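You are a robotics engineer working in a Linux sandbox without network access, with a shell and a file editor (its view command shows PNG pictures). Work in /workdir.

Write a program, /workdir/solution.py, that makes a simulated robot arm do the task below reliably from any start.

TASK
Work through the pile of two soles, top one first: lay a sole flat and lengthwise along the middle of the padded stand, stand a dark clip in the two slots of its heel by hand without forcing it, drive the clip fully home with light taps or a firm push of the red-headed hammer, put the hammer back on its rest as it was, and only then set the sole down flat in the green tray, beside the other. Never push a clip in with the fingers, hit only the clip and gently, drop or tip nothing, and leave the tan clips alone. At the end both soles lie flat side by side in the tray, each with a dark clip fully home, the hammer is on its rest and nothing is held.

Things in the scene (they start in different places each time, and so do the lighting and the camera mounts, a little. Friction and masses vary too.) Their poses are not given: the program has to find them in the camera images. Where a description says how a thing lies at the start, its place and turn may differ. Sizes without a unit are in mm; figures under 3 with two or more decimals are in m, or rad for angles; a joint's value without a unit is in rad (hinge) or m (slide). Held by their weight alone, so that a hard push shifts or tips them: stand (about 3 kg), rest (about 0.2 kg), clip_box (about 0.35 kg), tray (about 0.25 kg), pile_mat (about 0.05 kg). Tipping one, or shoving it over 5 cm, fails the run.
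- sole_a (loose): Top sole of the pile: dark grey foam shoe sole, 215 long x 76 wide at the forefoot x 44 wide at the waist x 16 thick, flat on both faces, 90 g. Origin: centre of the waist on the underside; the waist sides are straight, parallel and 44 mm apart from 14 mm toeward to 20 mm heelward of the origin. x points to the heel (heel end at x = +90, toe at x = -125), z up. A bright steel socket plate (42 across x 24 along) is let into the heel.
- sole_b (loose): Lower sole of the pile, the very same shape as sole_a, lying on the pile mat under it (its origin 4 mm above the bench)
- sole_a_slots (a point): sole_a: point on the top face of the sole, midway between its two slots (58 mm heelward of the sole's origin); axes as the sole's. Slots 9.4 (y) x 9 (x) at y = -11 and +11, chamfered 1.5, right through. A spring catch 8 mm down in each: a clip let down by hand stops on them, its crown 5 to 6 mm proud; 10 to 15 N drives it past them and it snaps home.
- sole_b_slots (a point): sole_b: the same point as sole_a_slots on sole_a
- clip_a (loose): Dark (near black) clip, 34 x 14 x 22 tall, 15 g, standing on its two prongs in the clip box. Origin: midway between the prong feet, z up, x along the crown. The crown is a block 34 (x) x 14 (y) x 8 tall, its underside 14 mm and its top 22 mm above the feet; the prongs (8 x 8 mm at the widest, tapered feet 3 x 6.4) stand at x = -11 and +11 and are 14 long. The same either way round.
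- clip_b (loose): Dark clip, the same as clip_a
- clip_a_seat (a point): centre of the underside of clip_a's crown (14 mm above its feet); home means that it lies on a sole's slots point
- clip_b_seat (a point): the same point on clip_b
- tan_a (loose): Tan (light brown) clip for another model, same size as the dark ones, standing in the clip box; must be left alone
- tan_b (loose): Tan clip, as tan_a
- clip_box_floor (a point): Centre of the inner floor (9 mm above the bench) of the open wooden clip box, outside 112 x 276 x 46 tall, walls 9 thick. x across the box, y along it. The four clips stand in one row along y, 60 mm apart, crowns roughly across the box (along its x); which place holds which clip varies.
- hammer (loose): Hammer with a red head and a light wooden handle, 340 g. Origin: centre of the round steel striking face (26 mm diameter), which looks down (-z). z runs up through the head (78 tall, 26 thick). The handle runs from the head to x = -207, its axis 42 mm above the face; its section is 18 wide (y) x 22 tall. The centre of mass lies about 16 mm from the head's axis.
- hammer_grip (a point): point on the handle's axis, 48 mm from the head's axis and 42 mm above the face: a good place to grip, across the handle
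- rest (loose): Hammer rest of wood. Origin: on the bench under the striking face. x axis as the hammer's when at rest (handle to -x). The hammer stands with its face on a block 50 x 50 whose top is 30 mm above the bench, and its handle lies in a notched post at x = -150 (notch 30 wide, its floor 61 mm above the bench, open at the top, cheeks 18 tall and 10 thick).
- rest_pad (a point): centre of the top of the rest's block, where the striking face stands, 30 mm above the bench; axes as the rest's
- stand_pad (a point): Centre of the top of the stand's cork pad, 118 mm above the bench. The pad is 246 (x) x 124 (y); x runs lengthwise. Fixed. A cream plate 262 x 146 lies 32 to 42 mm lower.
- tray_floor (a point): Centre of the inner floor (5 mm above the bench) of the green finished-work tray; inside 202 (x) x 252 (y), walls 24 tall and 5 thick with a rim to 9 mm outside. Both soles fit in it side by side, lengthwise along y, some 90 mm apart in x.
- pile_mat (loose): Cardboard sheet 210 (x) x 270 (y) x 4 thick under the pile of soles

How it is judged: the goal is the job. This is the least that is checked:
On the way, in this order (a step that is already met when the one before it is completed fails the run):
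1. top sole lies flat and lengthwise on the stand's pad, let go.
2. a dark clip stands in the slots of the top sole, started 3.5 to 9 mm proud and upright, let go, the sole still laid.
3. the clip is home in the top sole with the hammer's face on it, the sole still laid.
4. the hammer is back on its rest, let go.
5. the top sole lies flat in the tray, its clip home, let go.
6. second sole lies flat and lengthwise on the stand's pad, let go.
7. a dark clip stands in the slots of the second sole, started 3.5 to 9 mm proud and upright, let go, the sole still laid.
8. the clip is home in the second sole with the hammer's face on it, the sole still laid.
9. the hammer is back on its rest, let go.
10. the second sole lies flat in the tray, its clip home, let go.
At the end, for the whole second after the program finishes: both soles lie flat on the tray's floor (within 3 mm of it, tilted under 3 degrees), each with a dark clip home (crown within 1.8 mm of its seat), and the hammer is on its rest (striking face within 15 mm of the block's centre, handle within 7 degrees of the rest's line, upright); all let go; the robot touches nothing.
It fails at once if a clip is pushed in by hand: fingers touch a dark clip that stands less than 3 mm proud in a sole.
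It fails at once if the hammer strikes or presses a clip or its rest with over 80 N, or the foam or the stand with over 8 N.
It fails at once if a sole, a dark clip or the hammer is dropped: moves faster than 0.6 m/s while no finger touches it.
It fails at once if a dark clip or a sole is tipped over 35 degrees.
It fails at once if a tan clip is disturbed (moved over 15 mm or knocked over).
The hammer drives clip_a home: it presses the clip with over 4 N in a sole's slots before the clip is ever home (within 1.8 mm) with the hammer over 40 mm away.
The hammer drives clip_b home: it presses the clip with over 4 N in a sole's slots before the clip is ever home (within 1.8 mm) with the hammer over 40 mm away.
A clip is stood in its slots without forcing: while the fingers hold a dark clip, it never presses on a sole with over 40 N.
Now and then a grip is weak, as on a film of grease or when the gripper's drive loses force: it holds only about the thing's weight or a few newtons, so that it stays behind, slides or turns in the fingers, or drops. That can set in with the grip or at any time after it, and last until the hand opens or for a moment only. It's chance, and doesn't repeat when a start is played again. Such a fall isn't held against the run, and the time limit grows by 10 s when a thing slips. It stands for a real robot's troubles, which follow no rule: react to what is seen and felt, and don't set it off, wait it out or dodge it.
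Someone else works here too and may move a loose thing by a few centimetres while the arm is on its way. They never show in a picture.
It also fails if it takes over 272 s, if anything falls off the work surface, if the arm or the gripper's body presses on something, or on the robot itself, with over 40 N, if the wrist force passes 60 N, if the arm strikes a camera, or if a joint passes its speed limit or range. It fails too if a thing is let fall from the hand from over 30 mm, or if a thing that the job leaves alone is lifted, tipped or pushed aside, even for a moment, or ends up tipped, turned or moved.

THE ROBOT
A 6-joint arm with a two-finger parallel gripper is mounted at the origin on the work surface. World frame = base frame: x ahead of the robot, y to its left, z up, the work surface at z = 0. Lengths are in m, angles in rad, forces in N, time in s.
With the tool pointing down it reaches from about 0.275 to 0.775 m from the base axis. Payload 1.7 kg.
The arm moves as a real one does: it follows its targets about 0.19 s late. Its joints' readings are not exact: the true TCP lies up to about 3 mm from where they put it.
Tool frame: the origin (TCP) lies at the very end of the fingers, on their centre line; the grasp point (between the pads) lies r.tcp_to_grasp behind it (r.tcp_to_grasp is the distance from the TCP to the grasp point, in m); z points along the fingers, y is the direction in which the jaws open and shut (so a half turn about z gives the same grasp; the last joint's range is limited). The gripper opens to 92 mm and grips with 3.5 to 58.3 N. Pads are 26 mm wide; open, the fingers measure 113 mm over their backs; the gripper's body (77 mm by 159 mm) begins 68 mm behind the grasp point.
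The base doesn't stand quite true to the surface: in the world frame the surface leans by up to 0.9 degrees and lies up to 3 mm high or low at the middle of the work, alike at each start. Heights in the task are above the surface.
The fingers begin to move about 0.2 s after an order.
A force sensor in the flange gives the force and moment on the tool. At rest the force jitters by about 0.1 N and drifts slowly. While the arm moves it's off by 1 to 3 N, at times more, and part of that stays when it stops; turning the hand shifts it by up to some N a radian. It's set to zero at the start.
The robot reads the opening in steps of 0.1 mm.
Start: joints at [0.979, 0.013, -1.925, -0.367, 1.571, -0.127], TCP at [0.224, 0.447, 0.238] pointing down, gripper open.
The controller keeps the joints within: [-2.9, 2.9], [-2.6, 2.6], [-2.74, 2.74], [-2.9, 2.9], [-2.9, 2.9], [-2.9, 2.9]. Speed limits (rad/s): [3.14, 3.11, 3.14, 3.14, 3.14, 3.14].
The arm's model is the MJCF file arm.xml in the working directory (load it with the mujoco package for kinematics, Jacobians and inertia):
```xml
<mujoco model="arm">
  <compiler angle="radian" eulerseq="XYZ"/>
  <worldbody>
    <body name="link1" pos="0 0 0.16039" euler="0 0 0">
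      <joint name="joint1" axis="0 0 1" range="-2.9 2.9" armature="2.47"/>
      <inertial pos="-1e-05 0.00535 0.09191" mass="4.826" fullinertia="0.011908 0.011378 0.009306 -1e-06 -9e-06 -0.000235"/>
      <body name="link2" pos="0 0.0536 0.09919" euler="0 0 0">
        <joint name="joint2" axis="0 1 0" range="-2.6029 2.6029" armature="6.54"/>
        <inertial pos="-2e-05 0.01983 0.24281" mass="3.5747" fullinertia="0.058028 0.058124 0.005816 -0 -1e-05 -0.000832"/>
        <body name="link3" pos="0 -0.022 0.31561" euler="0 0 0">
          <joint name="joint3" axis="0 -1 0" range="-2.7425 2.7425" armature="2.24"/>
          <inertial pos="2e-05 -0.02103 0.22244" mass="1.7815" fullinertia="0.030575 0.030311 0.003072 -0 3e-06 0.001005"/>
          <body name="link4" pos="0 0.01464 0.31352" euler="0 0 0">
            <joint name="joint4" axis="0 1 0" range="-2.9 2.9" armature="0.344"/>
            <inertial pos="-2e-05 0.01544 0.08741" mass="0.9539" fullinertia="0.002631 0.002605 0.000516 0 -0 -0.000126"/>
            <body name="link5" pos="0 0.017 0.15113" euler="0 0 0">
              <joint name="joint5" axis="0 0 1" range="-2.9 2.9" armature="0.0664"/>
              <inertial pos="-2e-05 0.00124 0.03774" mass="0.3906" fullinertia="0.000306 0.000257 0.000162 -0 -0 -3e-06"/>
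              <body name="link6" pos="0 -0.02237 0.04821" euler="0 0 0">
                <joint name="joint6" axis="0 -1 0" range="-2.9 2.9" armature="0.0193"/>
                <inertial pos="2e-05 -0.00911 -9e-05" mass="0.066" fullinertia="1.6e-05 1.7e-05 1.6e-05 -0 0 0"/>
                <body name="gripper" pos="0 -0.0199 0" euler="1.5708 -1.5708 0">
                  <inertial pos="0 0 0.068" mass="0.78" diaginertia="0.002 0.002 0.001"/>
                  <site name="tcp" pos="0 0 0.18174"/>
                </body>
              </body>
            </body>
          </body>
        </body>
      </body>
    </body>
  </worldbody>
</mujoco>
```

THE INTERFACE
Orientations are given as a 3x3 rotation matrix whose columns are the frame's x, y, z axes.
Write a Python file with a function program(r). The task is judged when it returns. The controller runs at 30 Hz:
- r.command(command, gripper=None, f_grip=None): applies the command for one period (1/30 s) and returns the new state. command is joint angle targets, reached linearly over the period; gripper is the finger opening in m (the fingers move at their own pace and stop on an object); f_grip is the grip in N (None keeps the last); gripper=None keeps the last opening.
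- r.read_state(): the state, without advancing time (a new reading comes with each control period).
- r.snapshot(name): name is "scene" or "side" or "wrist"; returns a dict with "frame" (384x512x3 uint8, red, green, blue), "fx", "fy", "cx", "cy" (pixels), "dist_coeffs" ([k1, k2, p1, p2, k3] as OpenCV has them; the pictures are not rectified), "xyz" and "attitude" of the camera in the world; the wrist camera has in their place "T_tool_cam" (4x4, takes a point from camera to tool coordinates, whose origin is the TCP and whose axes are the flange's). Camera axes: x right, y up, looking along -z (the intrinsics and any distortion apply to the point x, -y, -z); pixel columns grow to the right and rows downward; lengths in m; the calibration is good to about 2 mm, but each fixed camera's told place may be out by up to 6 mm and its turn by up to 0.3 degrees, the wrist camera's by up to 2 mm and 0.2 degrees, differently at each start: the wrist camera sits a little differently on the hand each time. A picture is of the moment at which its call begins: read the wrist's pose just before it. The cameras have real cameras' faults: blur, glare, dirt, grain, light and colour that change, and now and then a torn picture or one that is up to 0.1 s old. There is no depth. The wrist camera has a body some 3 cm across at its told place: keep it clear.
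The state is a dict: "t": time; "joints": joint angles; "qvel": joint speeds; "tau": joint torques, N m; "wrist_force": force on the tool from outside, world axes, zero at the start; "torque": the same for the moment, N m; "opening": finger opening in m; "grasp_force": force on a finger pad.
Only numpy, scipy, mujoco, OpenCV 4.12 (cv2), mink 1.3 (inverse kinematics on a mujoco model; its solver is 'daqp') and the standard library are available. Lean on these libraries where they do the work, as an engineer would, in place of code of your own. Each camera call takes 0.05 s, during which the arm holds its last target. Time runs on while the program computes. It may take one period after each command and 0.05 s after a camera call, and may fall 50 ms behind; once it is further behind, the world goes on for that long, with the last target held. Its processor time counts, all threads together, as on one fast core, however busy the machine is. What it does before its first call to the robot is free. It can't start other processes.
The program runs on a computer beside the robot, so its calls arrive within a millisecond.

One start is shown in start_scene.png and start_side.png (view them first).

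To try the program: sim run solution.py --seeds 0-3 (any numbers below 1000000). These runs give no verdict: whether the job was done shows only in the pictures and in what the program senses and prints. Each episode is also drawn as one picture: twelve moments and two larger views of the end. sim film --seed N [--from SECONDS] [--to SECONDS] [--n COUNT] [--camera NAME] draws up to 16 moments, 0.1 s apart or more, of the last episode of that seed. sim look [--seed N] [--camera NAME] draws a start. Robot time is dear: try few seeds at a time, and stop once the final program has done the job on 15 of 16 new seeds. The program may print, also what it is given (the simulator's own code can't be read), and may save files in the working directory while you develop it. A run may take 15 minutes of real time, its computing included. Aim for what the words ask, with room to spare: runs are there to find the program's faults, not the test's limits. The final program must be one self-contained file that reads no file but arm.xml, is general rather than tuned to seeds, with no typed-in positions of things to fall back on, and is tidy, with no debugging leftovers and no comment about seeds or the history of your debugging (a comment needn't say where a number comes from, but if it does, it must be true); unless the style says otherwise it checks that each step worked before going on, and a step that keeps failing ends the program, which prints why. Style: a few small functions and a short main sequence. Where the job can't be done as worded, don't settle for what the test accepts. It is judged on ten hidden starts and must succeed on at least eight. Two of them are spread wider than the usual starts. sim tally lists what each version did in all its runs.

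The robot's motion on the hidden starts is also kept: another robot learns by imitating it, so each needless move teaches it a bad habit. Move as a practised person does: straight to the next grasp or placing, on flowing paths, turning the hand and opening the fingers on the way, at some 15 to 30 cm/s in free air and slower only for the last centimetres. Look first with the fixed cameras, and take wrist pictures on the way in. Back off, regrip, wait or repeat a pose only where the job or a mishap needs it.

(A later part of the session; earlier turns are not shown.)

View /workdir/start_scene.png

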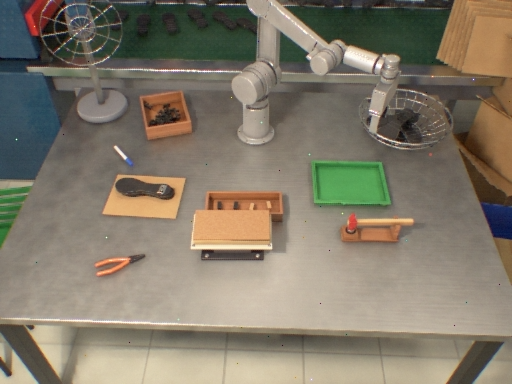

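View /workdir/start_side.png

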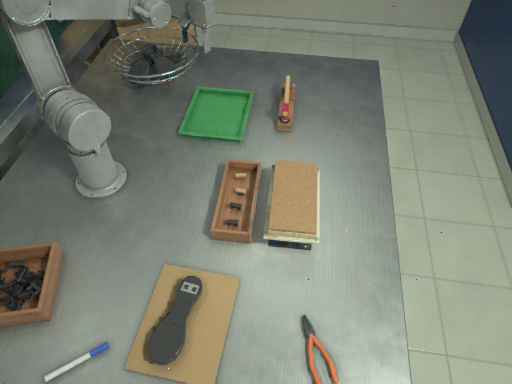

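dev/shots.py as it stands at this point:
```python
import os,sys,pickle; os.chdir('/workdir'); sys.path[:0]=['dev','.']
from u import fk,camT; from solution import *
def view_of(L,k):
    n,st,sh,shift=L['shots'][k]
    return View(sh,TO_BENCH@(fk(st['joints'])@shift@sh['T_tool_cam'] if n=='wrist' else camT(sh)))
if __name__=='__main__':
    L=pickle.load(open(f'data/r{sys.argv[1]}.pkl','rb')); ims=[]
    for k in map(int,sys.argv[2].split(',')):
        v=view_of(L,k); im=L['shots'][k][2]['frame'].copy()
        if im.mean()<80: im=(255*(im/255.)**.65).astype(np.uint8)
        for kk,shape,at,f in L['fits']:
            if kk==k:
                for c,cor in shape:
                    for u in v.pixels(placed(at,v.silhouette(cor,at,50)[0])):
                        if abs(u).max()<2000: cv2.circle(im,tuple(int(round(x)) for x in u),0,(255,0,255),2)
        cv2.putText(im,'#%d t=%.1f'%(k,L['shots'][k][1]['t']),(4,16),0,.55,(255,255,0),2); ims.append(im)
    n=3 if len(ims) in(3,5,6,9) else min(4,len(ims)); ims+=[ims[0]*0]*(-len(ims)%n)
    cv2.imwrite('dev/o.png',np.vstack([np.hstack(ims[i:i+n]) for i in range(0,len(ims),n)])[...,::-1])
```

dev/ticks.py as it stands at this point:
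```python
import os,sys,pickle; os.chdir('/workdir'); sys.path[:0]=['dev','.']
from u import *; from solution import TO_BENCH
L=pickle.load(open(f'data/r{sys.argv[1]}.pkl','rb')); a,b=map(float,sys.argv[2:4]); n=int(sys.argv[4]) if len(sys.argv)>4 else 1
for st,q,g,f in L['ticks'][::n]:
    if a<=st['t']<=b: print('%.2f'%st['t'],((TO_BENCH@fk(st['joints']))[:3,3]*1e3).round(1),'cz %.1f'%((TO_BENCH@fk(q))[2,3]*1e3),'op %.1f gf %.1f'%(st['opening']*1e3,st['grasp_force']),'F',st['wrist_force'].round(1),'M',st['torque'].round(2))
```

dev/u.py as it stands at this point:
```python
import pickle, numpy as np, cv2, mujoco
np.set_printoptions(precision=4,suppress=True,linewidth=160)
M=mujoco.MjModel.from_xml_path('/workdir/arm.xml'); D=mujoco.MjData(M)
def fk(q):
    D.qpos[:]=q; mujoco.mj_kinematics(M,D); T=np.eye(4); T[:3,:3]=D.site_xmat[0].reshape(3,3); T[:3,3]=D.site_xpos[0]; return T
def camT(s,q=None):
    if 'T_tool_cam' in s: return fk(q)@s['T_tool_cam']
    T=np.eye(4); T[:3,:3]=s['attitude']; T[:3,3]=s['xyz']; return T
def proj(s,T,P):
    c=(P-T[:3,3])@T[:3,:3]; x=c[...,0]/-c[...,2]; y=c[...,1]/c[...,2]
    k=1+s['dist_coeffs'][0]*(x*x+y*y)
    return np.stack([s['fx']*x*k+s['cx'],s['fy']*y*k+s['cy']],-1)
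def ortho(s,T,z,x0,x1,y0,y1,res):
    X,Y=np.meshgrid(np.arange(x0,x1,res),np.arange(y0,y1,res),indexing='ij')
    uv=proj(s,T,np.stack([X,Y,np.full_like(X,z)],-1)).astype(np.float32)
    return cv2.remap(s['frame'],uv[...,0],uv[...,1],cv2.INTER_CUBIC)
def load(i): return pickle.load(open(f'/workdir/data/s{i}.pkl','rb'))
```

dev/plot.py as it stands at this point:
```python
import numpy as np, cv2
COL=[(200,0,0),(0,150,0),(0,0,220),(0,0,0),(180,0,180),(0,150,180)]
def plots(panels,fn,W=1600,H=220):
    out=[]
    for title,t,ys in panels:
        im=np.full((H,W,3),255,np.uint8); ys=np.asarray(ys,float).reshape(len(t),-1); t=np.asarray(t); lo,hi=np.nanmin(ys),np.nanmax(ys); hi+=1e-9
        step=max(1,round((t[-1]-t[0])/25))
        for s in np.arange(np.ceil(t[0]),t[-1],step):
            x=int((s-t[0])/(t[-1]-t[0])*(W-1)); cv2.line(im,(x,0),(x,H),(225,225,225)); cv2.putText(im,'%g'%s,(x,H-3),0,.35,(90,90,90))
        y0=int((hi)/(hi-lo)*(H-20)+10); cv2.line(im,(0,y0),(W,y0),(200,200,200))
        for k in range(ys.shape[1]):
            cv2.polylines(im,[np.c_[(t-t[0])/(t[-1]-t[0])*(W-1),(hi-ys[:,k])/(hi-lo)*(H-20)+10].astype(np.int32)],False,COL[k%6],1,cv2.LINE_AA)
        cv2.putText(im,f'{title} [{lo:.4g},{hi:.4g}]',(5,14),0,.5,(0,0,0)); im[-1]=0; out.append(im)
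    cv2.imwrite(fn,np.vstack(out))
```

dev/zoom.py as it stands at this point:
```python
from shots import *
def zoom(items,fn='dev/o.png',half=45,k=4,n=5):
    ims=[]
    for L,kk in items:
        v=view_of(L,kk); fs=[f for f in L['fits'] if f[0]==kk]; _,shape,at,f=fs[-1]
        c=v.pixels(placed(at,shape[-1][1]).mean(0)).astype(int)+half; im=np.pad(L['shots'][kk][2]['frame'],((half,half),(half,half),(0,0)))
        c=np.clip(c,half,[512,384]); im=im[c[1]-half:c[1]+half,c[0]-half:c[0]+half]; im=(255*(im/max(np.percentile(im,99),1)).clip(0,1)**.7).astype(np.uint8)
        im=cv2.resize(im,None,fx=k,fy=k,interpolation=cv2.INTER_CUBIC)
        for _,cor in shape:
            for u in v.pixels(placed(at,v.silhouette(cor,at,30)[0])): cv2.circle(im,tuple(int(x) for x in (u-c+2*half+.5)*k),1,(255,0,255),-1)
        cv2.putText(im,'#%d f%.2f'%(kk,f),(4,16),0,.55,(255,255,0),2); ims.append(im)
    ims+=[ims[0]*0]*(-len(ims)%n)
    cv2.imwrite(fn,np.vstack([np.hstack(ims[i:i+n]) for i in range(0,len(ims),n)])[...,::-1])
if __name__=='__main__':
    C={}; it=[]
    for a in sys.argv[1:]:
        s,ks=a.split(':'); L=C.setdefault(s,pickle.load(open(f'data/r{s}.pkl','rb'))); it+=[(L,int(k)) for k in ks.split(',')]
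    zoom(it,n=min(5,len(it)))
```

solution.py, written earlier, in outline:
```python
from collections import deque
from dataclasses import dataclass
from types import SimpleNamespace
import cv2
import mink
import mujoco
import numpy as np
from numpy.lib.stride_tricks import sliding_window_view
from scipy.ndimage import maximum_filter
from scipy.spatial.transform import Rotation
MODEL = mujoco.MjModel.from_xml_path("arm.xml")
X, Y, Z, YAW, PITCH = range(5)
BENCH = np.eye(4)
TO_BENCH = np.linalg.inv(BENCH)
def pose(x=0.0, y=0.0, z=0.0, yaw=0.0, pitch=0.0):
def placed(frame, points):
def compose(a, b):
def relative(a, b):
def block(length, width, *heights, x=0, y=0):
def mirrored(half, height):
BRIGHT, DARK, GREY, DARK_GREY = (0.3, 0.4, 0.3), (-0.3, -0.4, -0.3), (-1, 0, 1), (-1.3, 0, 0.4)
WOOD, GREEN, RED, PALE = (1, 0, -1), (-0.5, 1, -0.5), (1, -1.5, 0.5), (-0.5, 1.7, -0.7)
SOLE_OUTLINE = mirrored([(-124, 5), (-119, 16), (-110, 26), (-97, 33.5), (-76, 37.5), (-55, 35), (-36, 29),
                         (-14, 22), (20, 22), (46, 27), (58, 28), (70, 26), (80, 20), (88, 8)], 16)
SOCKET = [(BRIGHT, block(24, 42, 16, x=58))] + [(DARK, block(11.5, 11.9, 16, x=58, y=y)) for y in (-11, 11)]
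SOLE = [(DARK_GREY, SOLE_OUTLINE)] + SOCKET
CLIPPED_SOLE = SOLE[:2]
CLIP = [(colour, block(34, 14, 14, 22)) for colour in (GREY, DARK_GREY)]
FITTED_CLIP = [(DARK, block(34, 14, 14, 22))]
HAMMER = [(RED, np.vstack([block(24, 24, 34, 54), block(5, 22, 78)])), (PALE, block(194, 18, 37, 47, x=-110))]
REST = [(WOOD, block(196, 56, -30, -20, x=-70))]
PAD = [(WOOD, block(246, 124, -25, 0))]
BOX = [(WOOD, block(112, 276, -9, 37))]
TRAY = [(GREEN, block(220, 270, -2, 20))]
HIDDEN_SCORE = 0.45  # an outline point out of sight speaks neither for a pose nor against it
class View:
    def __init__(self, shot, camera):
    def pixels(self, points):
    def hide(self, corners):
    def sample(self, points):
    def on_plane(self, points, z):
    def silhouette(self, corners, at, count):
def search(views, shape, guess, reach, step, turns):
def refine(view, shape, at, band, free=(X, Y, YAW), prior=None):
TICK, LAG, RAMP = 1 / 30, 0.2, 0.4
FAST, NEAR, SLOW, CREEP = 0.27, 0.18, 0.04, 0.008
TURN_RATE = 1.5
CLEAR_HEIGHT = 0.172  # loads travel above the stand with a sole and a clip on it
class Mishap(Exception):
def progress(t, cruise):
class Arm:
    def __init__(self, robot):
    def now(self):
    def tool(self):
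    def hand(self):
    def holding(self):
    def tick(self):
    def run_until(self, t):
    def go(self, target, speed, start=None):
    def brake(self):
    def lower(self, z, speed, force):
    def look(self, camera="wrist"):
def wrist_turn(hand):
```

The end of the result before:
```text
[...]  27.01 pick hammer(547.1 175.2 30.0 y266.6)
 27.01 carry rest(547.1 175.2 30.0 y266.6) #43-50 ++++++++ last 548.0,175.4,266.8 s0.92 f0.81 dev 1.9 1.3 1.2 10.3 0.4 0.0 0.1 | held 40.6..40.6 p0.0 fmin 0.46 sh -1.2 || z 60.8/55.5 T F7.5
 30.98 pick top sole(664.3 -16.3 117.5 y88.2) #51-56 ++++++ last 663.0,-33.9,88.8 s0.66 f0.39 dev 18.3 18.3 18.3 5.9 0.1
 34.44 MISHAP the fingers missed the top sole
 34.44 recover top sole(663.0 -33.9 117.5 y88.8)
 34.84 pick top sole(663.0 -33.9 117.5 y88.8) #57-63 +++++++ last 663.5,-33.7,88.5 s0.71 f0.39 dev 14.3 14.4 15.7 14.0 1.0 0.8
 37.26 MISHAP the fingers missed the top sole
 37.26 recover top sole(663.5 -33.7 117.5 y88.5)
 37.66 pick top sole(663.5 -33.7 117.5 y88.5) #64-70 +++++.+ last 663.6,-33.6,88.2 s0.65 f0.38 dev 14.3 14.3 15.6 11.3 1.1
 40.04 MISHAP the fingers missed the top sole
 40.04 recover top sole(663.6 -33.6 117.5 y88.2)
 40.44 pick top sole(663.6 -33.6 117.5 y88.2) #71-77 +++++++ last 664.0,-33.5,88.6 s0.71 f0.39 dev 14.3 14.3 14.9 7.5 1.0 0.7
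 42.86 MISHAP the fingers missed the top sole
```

```bash
cd /workdir && python3 dev/shots.py 1 39,40,42,43,48,50; cp dev/o.png dev/o2.png;  python3 dev/shots.py 2 51,53,54,55,56,42; python3 dev/ticks.py 1 23.0 24.1 3 | cut -c1-110; python3 dev/ticks.py 0 28.8 29.5 2 | cut -c1-110; grep -E "#(4[3-9]|5[01]) held" data/r0.txt; grep lower data/r0.txt | tail -4;  grep lower data/r1.txt | tail -4
```

View /workdir/dev/o2.png

View /workdir/dev/o.png

```text
23.07 [624.7  35.1 183.3] cz 179.0 op 17.8 gf 58.0 F [-7.5  7.6 -2. ] M [ 0.16  0.02 -0.16]
23.17 [624.1  35.1 181.1] cz 178.2 op 17.8 gf 58.0 F [-9.6  5.1  6.4] M [-0.49  0.5  -0.25]
23.27 [624.4  35.1 181. ] cz 177.4 op 17.8 gf 58.0 F [-9.9  6.   6.9] M [-0.51  0.55 -0.26]
23.37 [624.8  35.1 180.9] cz 176.6 op 17.8 gf 58.0 F [-10.8   5.5   9.2] M [-0.64  0.7  -0.29]
23.47 [625.1  35.1 180.7] cz 175.8 op 17.8 gf 58.0 F [-11.    6.   11.1] M [-0.7   0.75 -0.3 ]
23.57 [625.5  35.  180.6] cz 175.0 op 17.8 gf 58.0 F [-11.9   6.6  12.4] M [-0.75  0.84 -0.33]
23.67 [625.9  34.9 180.5] cz 174.2 op 17.8 gf 58.0 F [-12.    6.1  14.3] M [-0.85  0.93 -0.35]
23.77 [626.3  34.9 180.4] cz 173.4 op 17.8 gf 58.0 F [-12.2   6.3  16.2] M [-0.91  1.03 -0.37]
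23.87 [626.7  34.8 180.2] cz 172.6 op 17.8 gf 58.0 F [-12.6   6.   17.8] M [-1.07  1.04 -0.36]
23.97 [627.   34.7 180.1] cz 180.2 op 17.8 gf 58.0 F [-12.6   6.6  19.7] M [-1.12  1.14 -0.38]
24.07 [627.1  34.7 180.1] cz 182.4 op 17.8 gf 58.0 F [-10.2   6.4  20.2] M [-1.13  0.45 -0.26]
28.82 [591.8 214.   82.5] cz 75.8 op 17.8 gf 58.0 F [ -0.1 -14.9  -3.8] M [-0.4   0.   -0.14]
28.89 [591.9 213.8  80.3] cz 73.2 op 17.8 gf 58.0 F [  0.8 -15.4  -3. ] M [-0.43 -0.01 -0.15]
28.96 [592.  213.7  77.8] cz 70.8 op 17.8 gf 58.0 F [  0.8 -14.8  -3. ] M [-0.43 -0.01 -0.14]
29.02 [591.9 213.6  75.1] cz 68.9 op 17.8 gf 58.0 F [  1.1 -14.1  -3. ] M [-0.41 -0.02 -0.14]
29.09 [591.8 213.6  72.4] cz 67.5 op 17.8 gf 58.0 F [  1.1 -15.4  -3.3] M [-0.43 -0.02 -0.15]
29.16 [591.7 213.5  70.1] cz 66.6 op 17.8 gf 58.0 F [  1.4 -15.7  -3.1] M [-0.43 -0.01 -0.14]
29.23 [591.6 213.5  68.4] cz 66.0 op 17.8 gf 58.0 F [  0.3 -15.6  -3.9] M [-0.41 -0.01 -0.14]
29.29 [591.8 213.5  67.3] cz 65.4 op 17.8 gf 58.0 F [ -0.1 -14.9  -0.2] M [-0.53  0.2  -0.19]
29.36 [592.3 213.5  67.2] cz 64.9 op 17.8 gf 58.0 F [ -0.2 -15.2   1.7] M [-0.72  0.23 -0.2 ]
29.43 [592.5 213.6  67.1] cz 67.2 op 17.8 gf 58.0 F [ -0.9 -14.8   3.7] M [-0.81  0.34 -0.23]
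29.49 [592.7 213.6  67. ] cz 68.1 op 17.8 gf 58.0 F [ -1.  -14.5   5.6] M [-0.86  0.39 -0.24]
 27.11    #43 held (43.2 0.0 -30.5 y0.0 p0.0) f0.61 shift -1.8
 27.26    #44 held (43.0 0.0 -30.5 y0.0 p0.0) f0.63 shift -1.8
 27.41    #45 held (43.1 0.0 -30.5 y0.0 p0.0) f0.56 shift -1.8
 27.56    #46 held (43.0 0.0 -30.5 y0.0 p0.0) f0.61 shift -1.8
 27.71    #47 held (43.1 0.0 -30.5 y0.0 p0.0) f0.63 shift -1.8
 27.86    #48 held (43.4 0.0 -30.5 y0.0 p0.0) f0.61 shift -1.8
 28.01    #49 held (44.2 0.0 -30.5 y0.0 p0.0) f0.60 shift -1.8
 28.16    #50 held (44.9 0.0 -30.5 y0.0 p0.0) f0.51 shift -1.8
 28.31    #51 held (45.2 0.0 -30.5 y0.0 p0.0) f0.54 shift -1.8
 21.94 lower to 60.5 -> False at (592.4 216.7 60.7 y-87.7 p0.0) F 0.8
 26.57 lower to 163.3 -> True at (653.9 94.1 172.2 y-87.3 p0.0) F 22.2
 29.39 lower to 55.5 -> True at (592.4 213.6 67.1 y-88.2 p0.0) F 6.1
 31.46 lower to 55.5 -> True at (593.0 220.1 67.1 y-87.7 p0.0) F 6.6
 20.18 lower to 60.5 -> False at (563.8 182.3 60.7 y-84.2 p0.0) F -0.5
 23.93 lower to 163.2 -> True at (626.9 34.7 180.2 y-84.8 p0.0) F 22.1
 26.57 lower to 55.5 -> True at (563.8 183.1 69.2 y-83.0 p0.0) F 9.5
 28.43 lower to 55.5 -> True at (564.2 183.2 69.2 y-84.3 p0.0) F 8.6
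```

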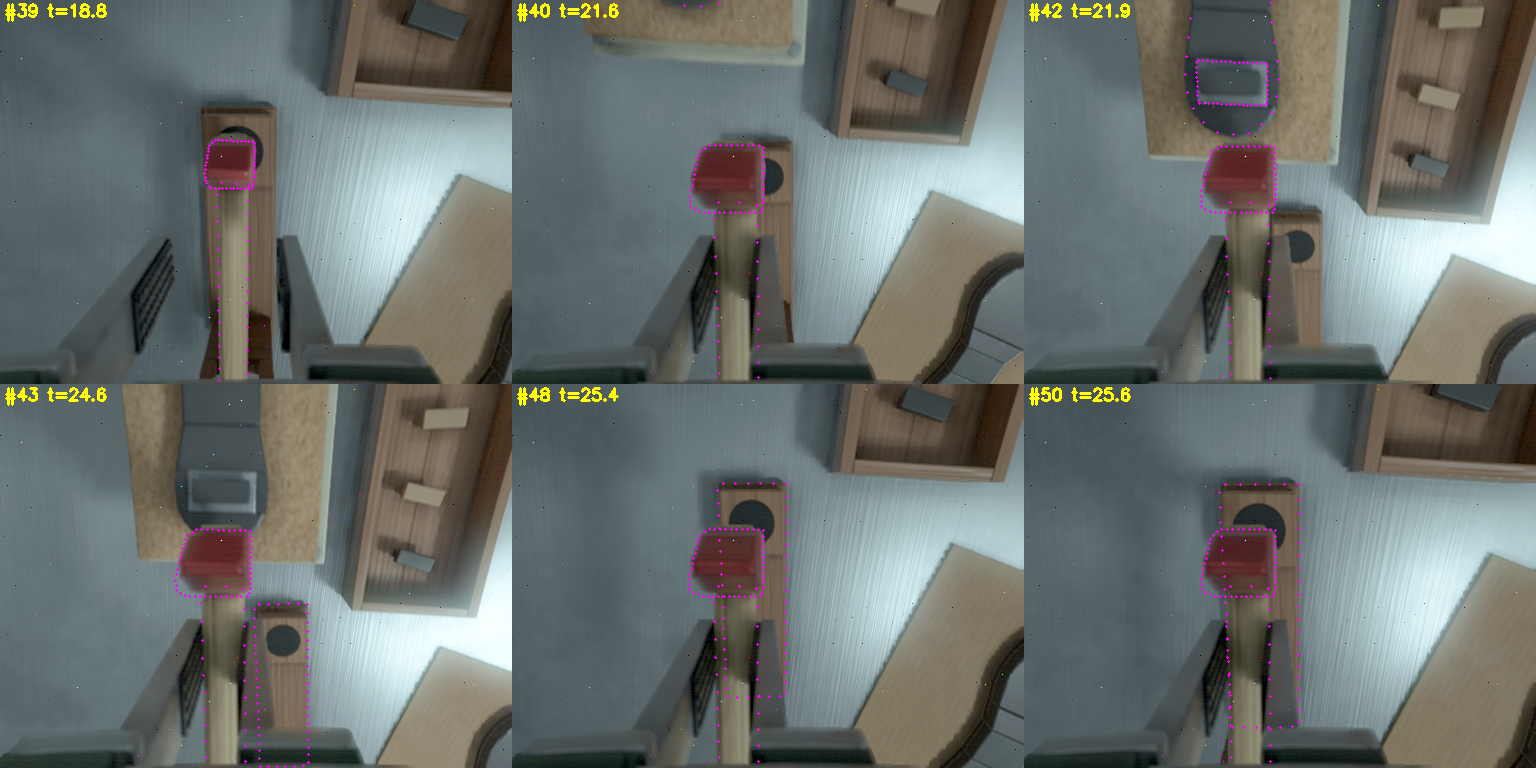

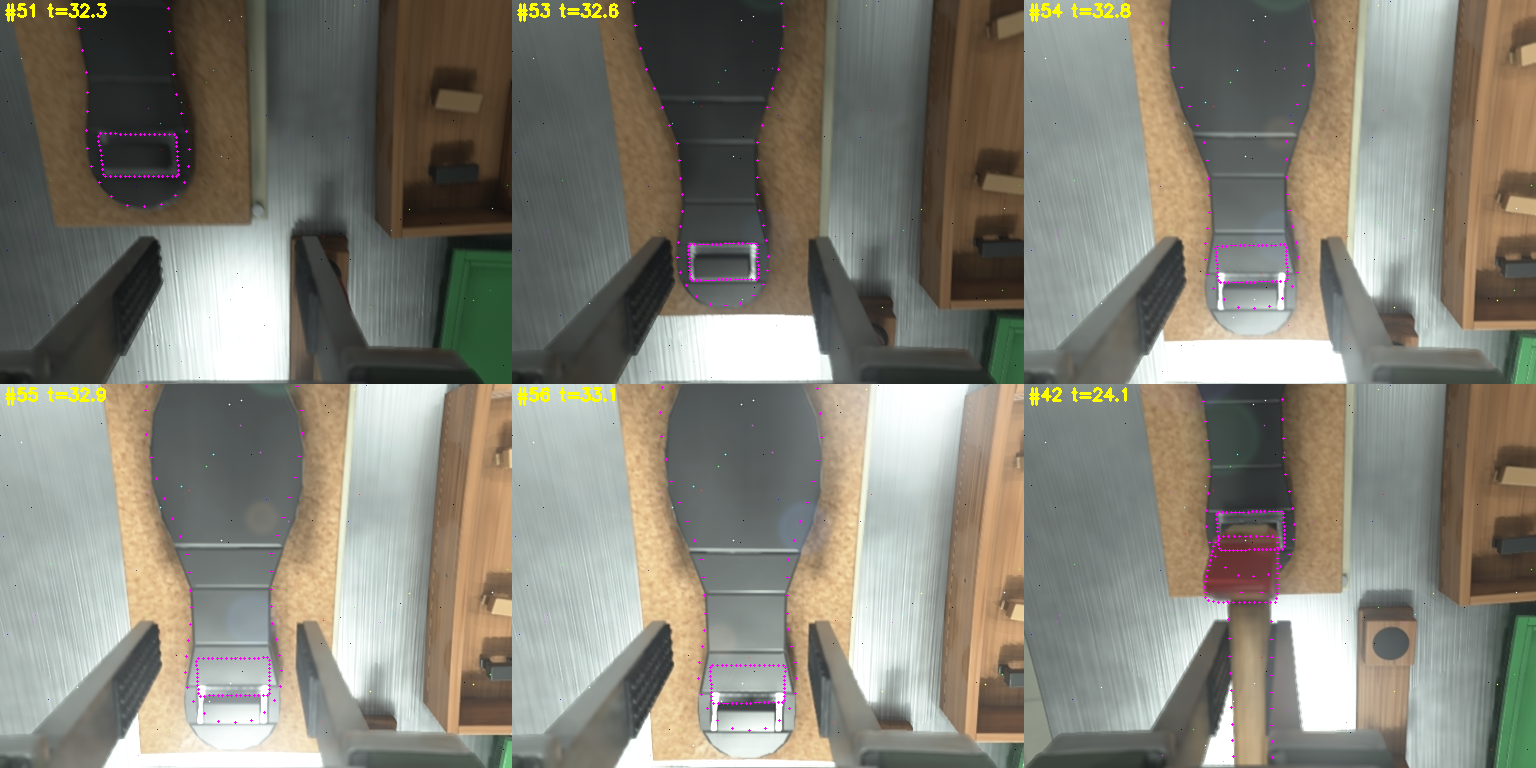

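```bash
cd /workdir/dev && cat > tr.py <<'E'
import os,sys,pickle; os.chdir('/workdir'); sys.path[:0]=['dev','.']
from u import *; from plot import *; from solution import TO_BENCH
P=[]
for a in sys.argv[1:]:
    s,t0,t1=a.split(':'); L=pickle.load(open(f'data/r{s}.pkl','rb')); T=[k for k in L['ticks'] if float(t0)<=k[0]['t']<=float(t1)]
    t=np.array([k[0]['t'] for k in T]); X=np.array([(TO_BENCH@fk(k[0]['joints']))[:3,3] for k in T])
    P+=[(s+' z,speed',t,np.c_[X[:,2],np.linalg.norm(np.gradient(X,t,axis=0),axis=1)]),(s+' grasp,open',t,[[k[0]['grasp_force'],k[0]['opening']*1e3] for k in T]),(s+' Fz,10Mx',t,[[np.clip(k[0]['wrist_force'][2],-8,12),10*np.clip(k[0]['torque'][0],-.8,.8)] for k in T])]
plots(P,'dev/o.png',H=150)
E
python3 tr.py 0:21.5:30 1:19.5:27 2:21.5:31; cp o.png o2.png; python3 zoom.py 0:39,43,51 1:40,50
```

View /workdir/dev/o2.png

```bash
cd /workdir && sim film --seed 1 --from 20.3 --to 26.5 --n 6 --camera scene
```

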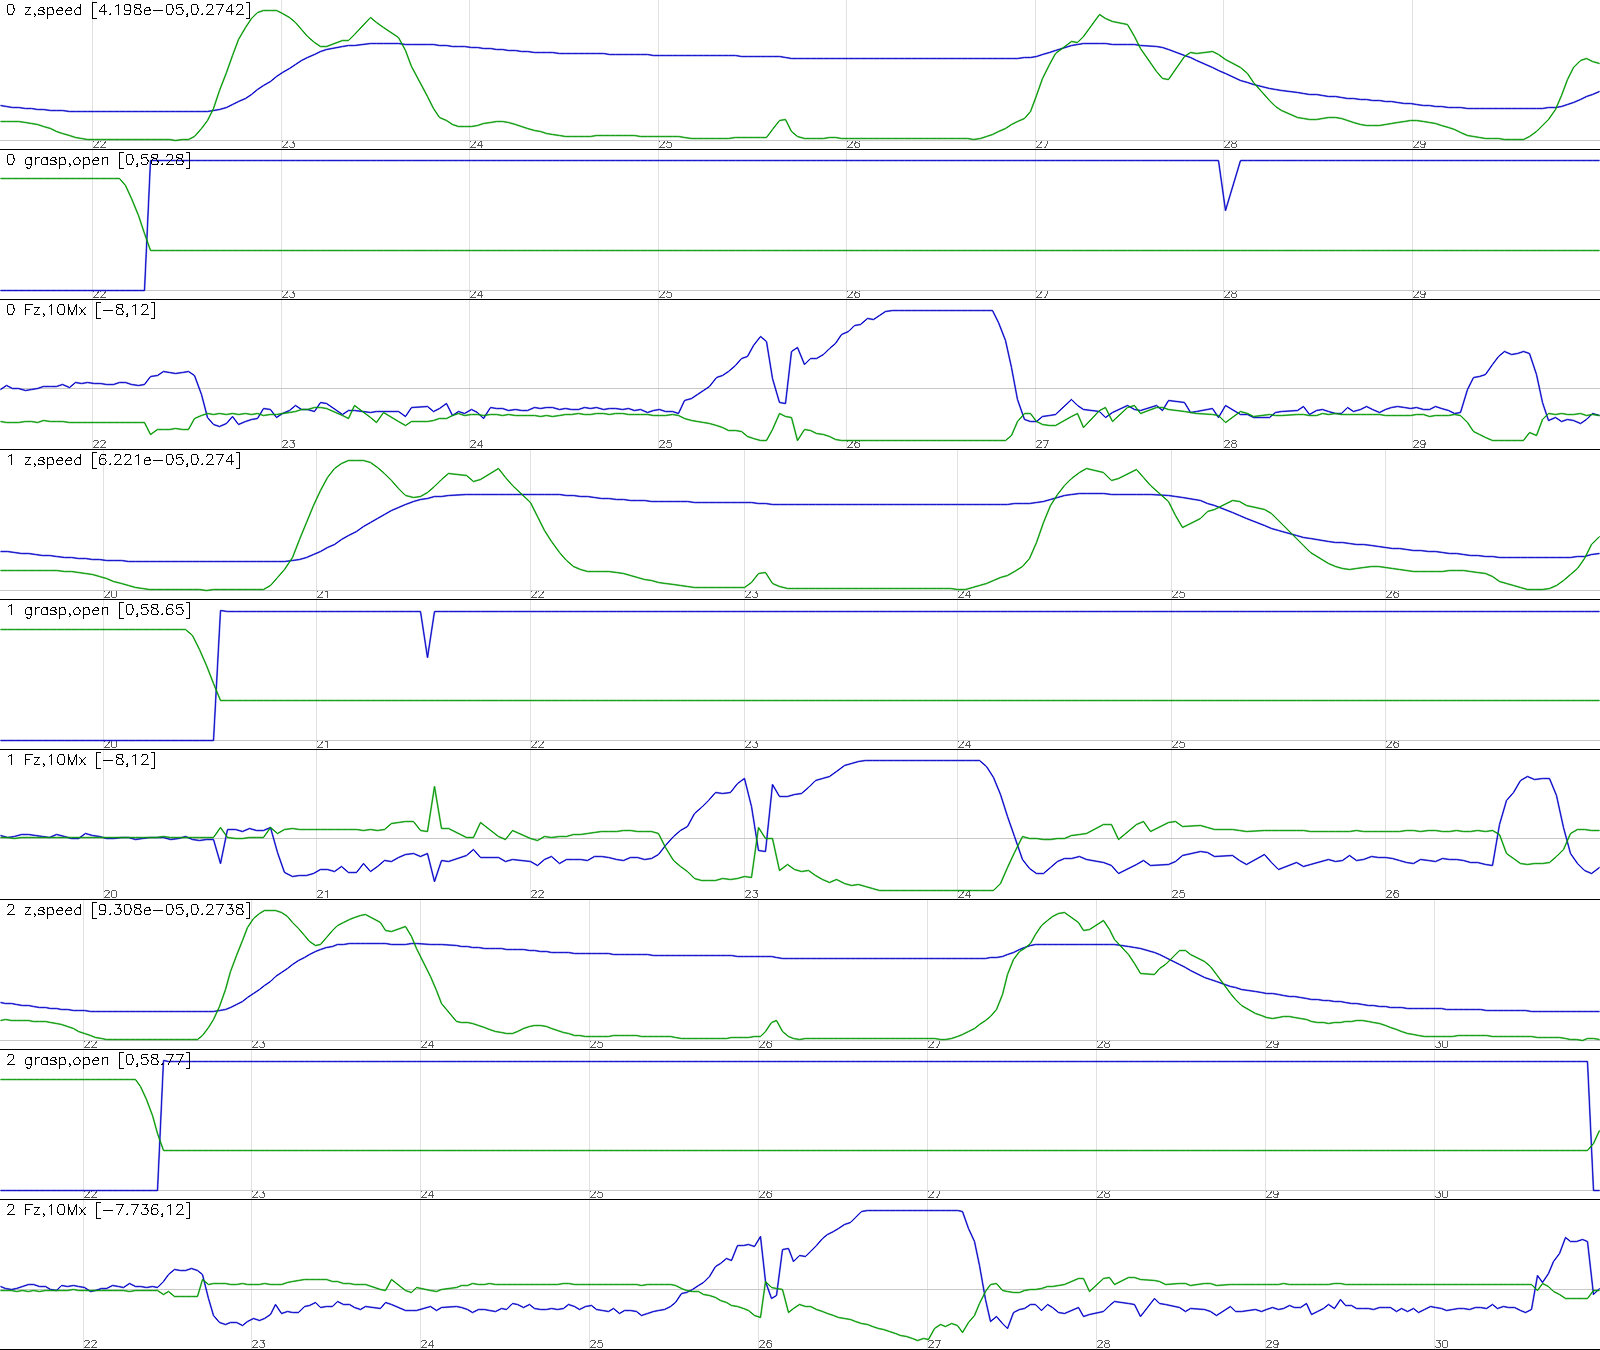

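```text
picture: /workdir/pics/part_1_1.png
```

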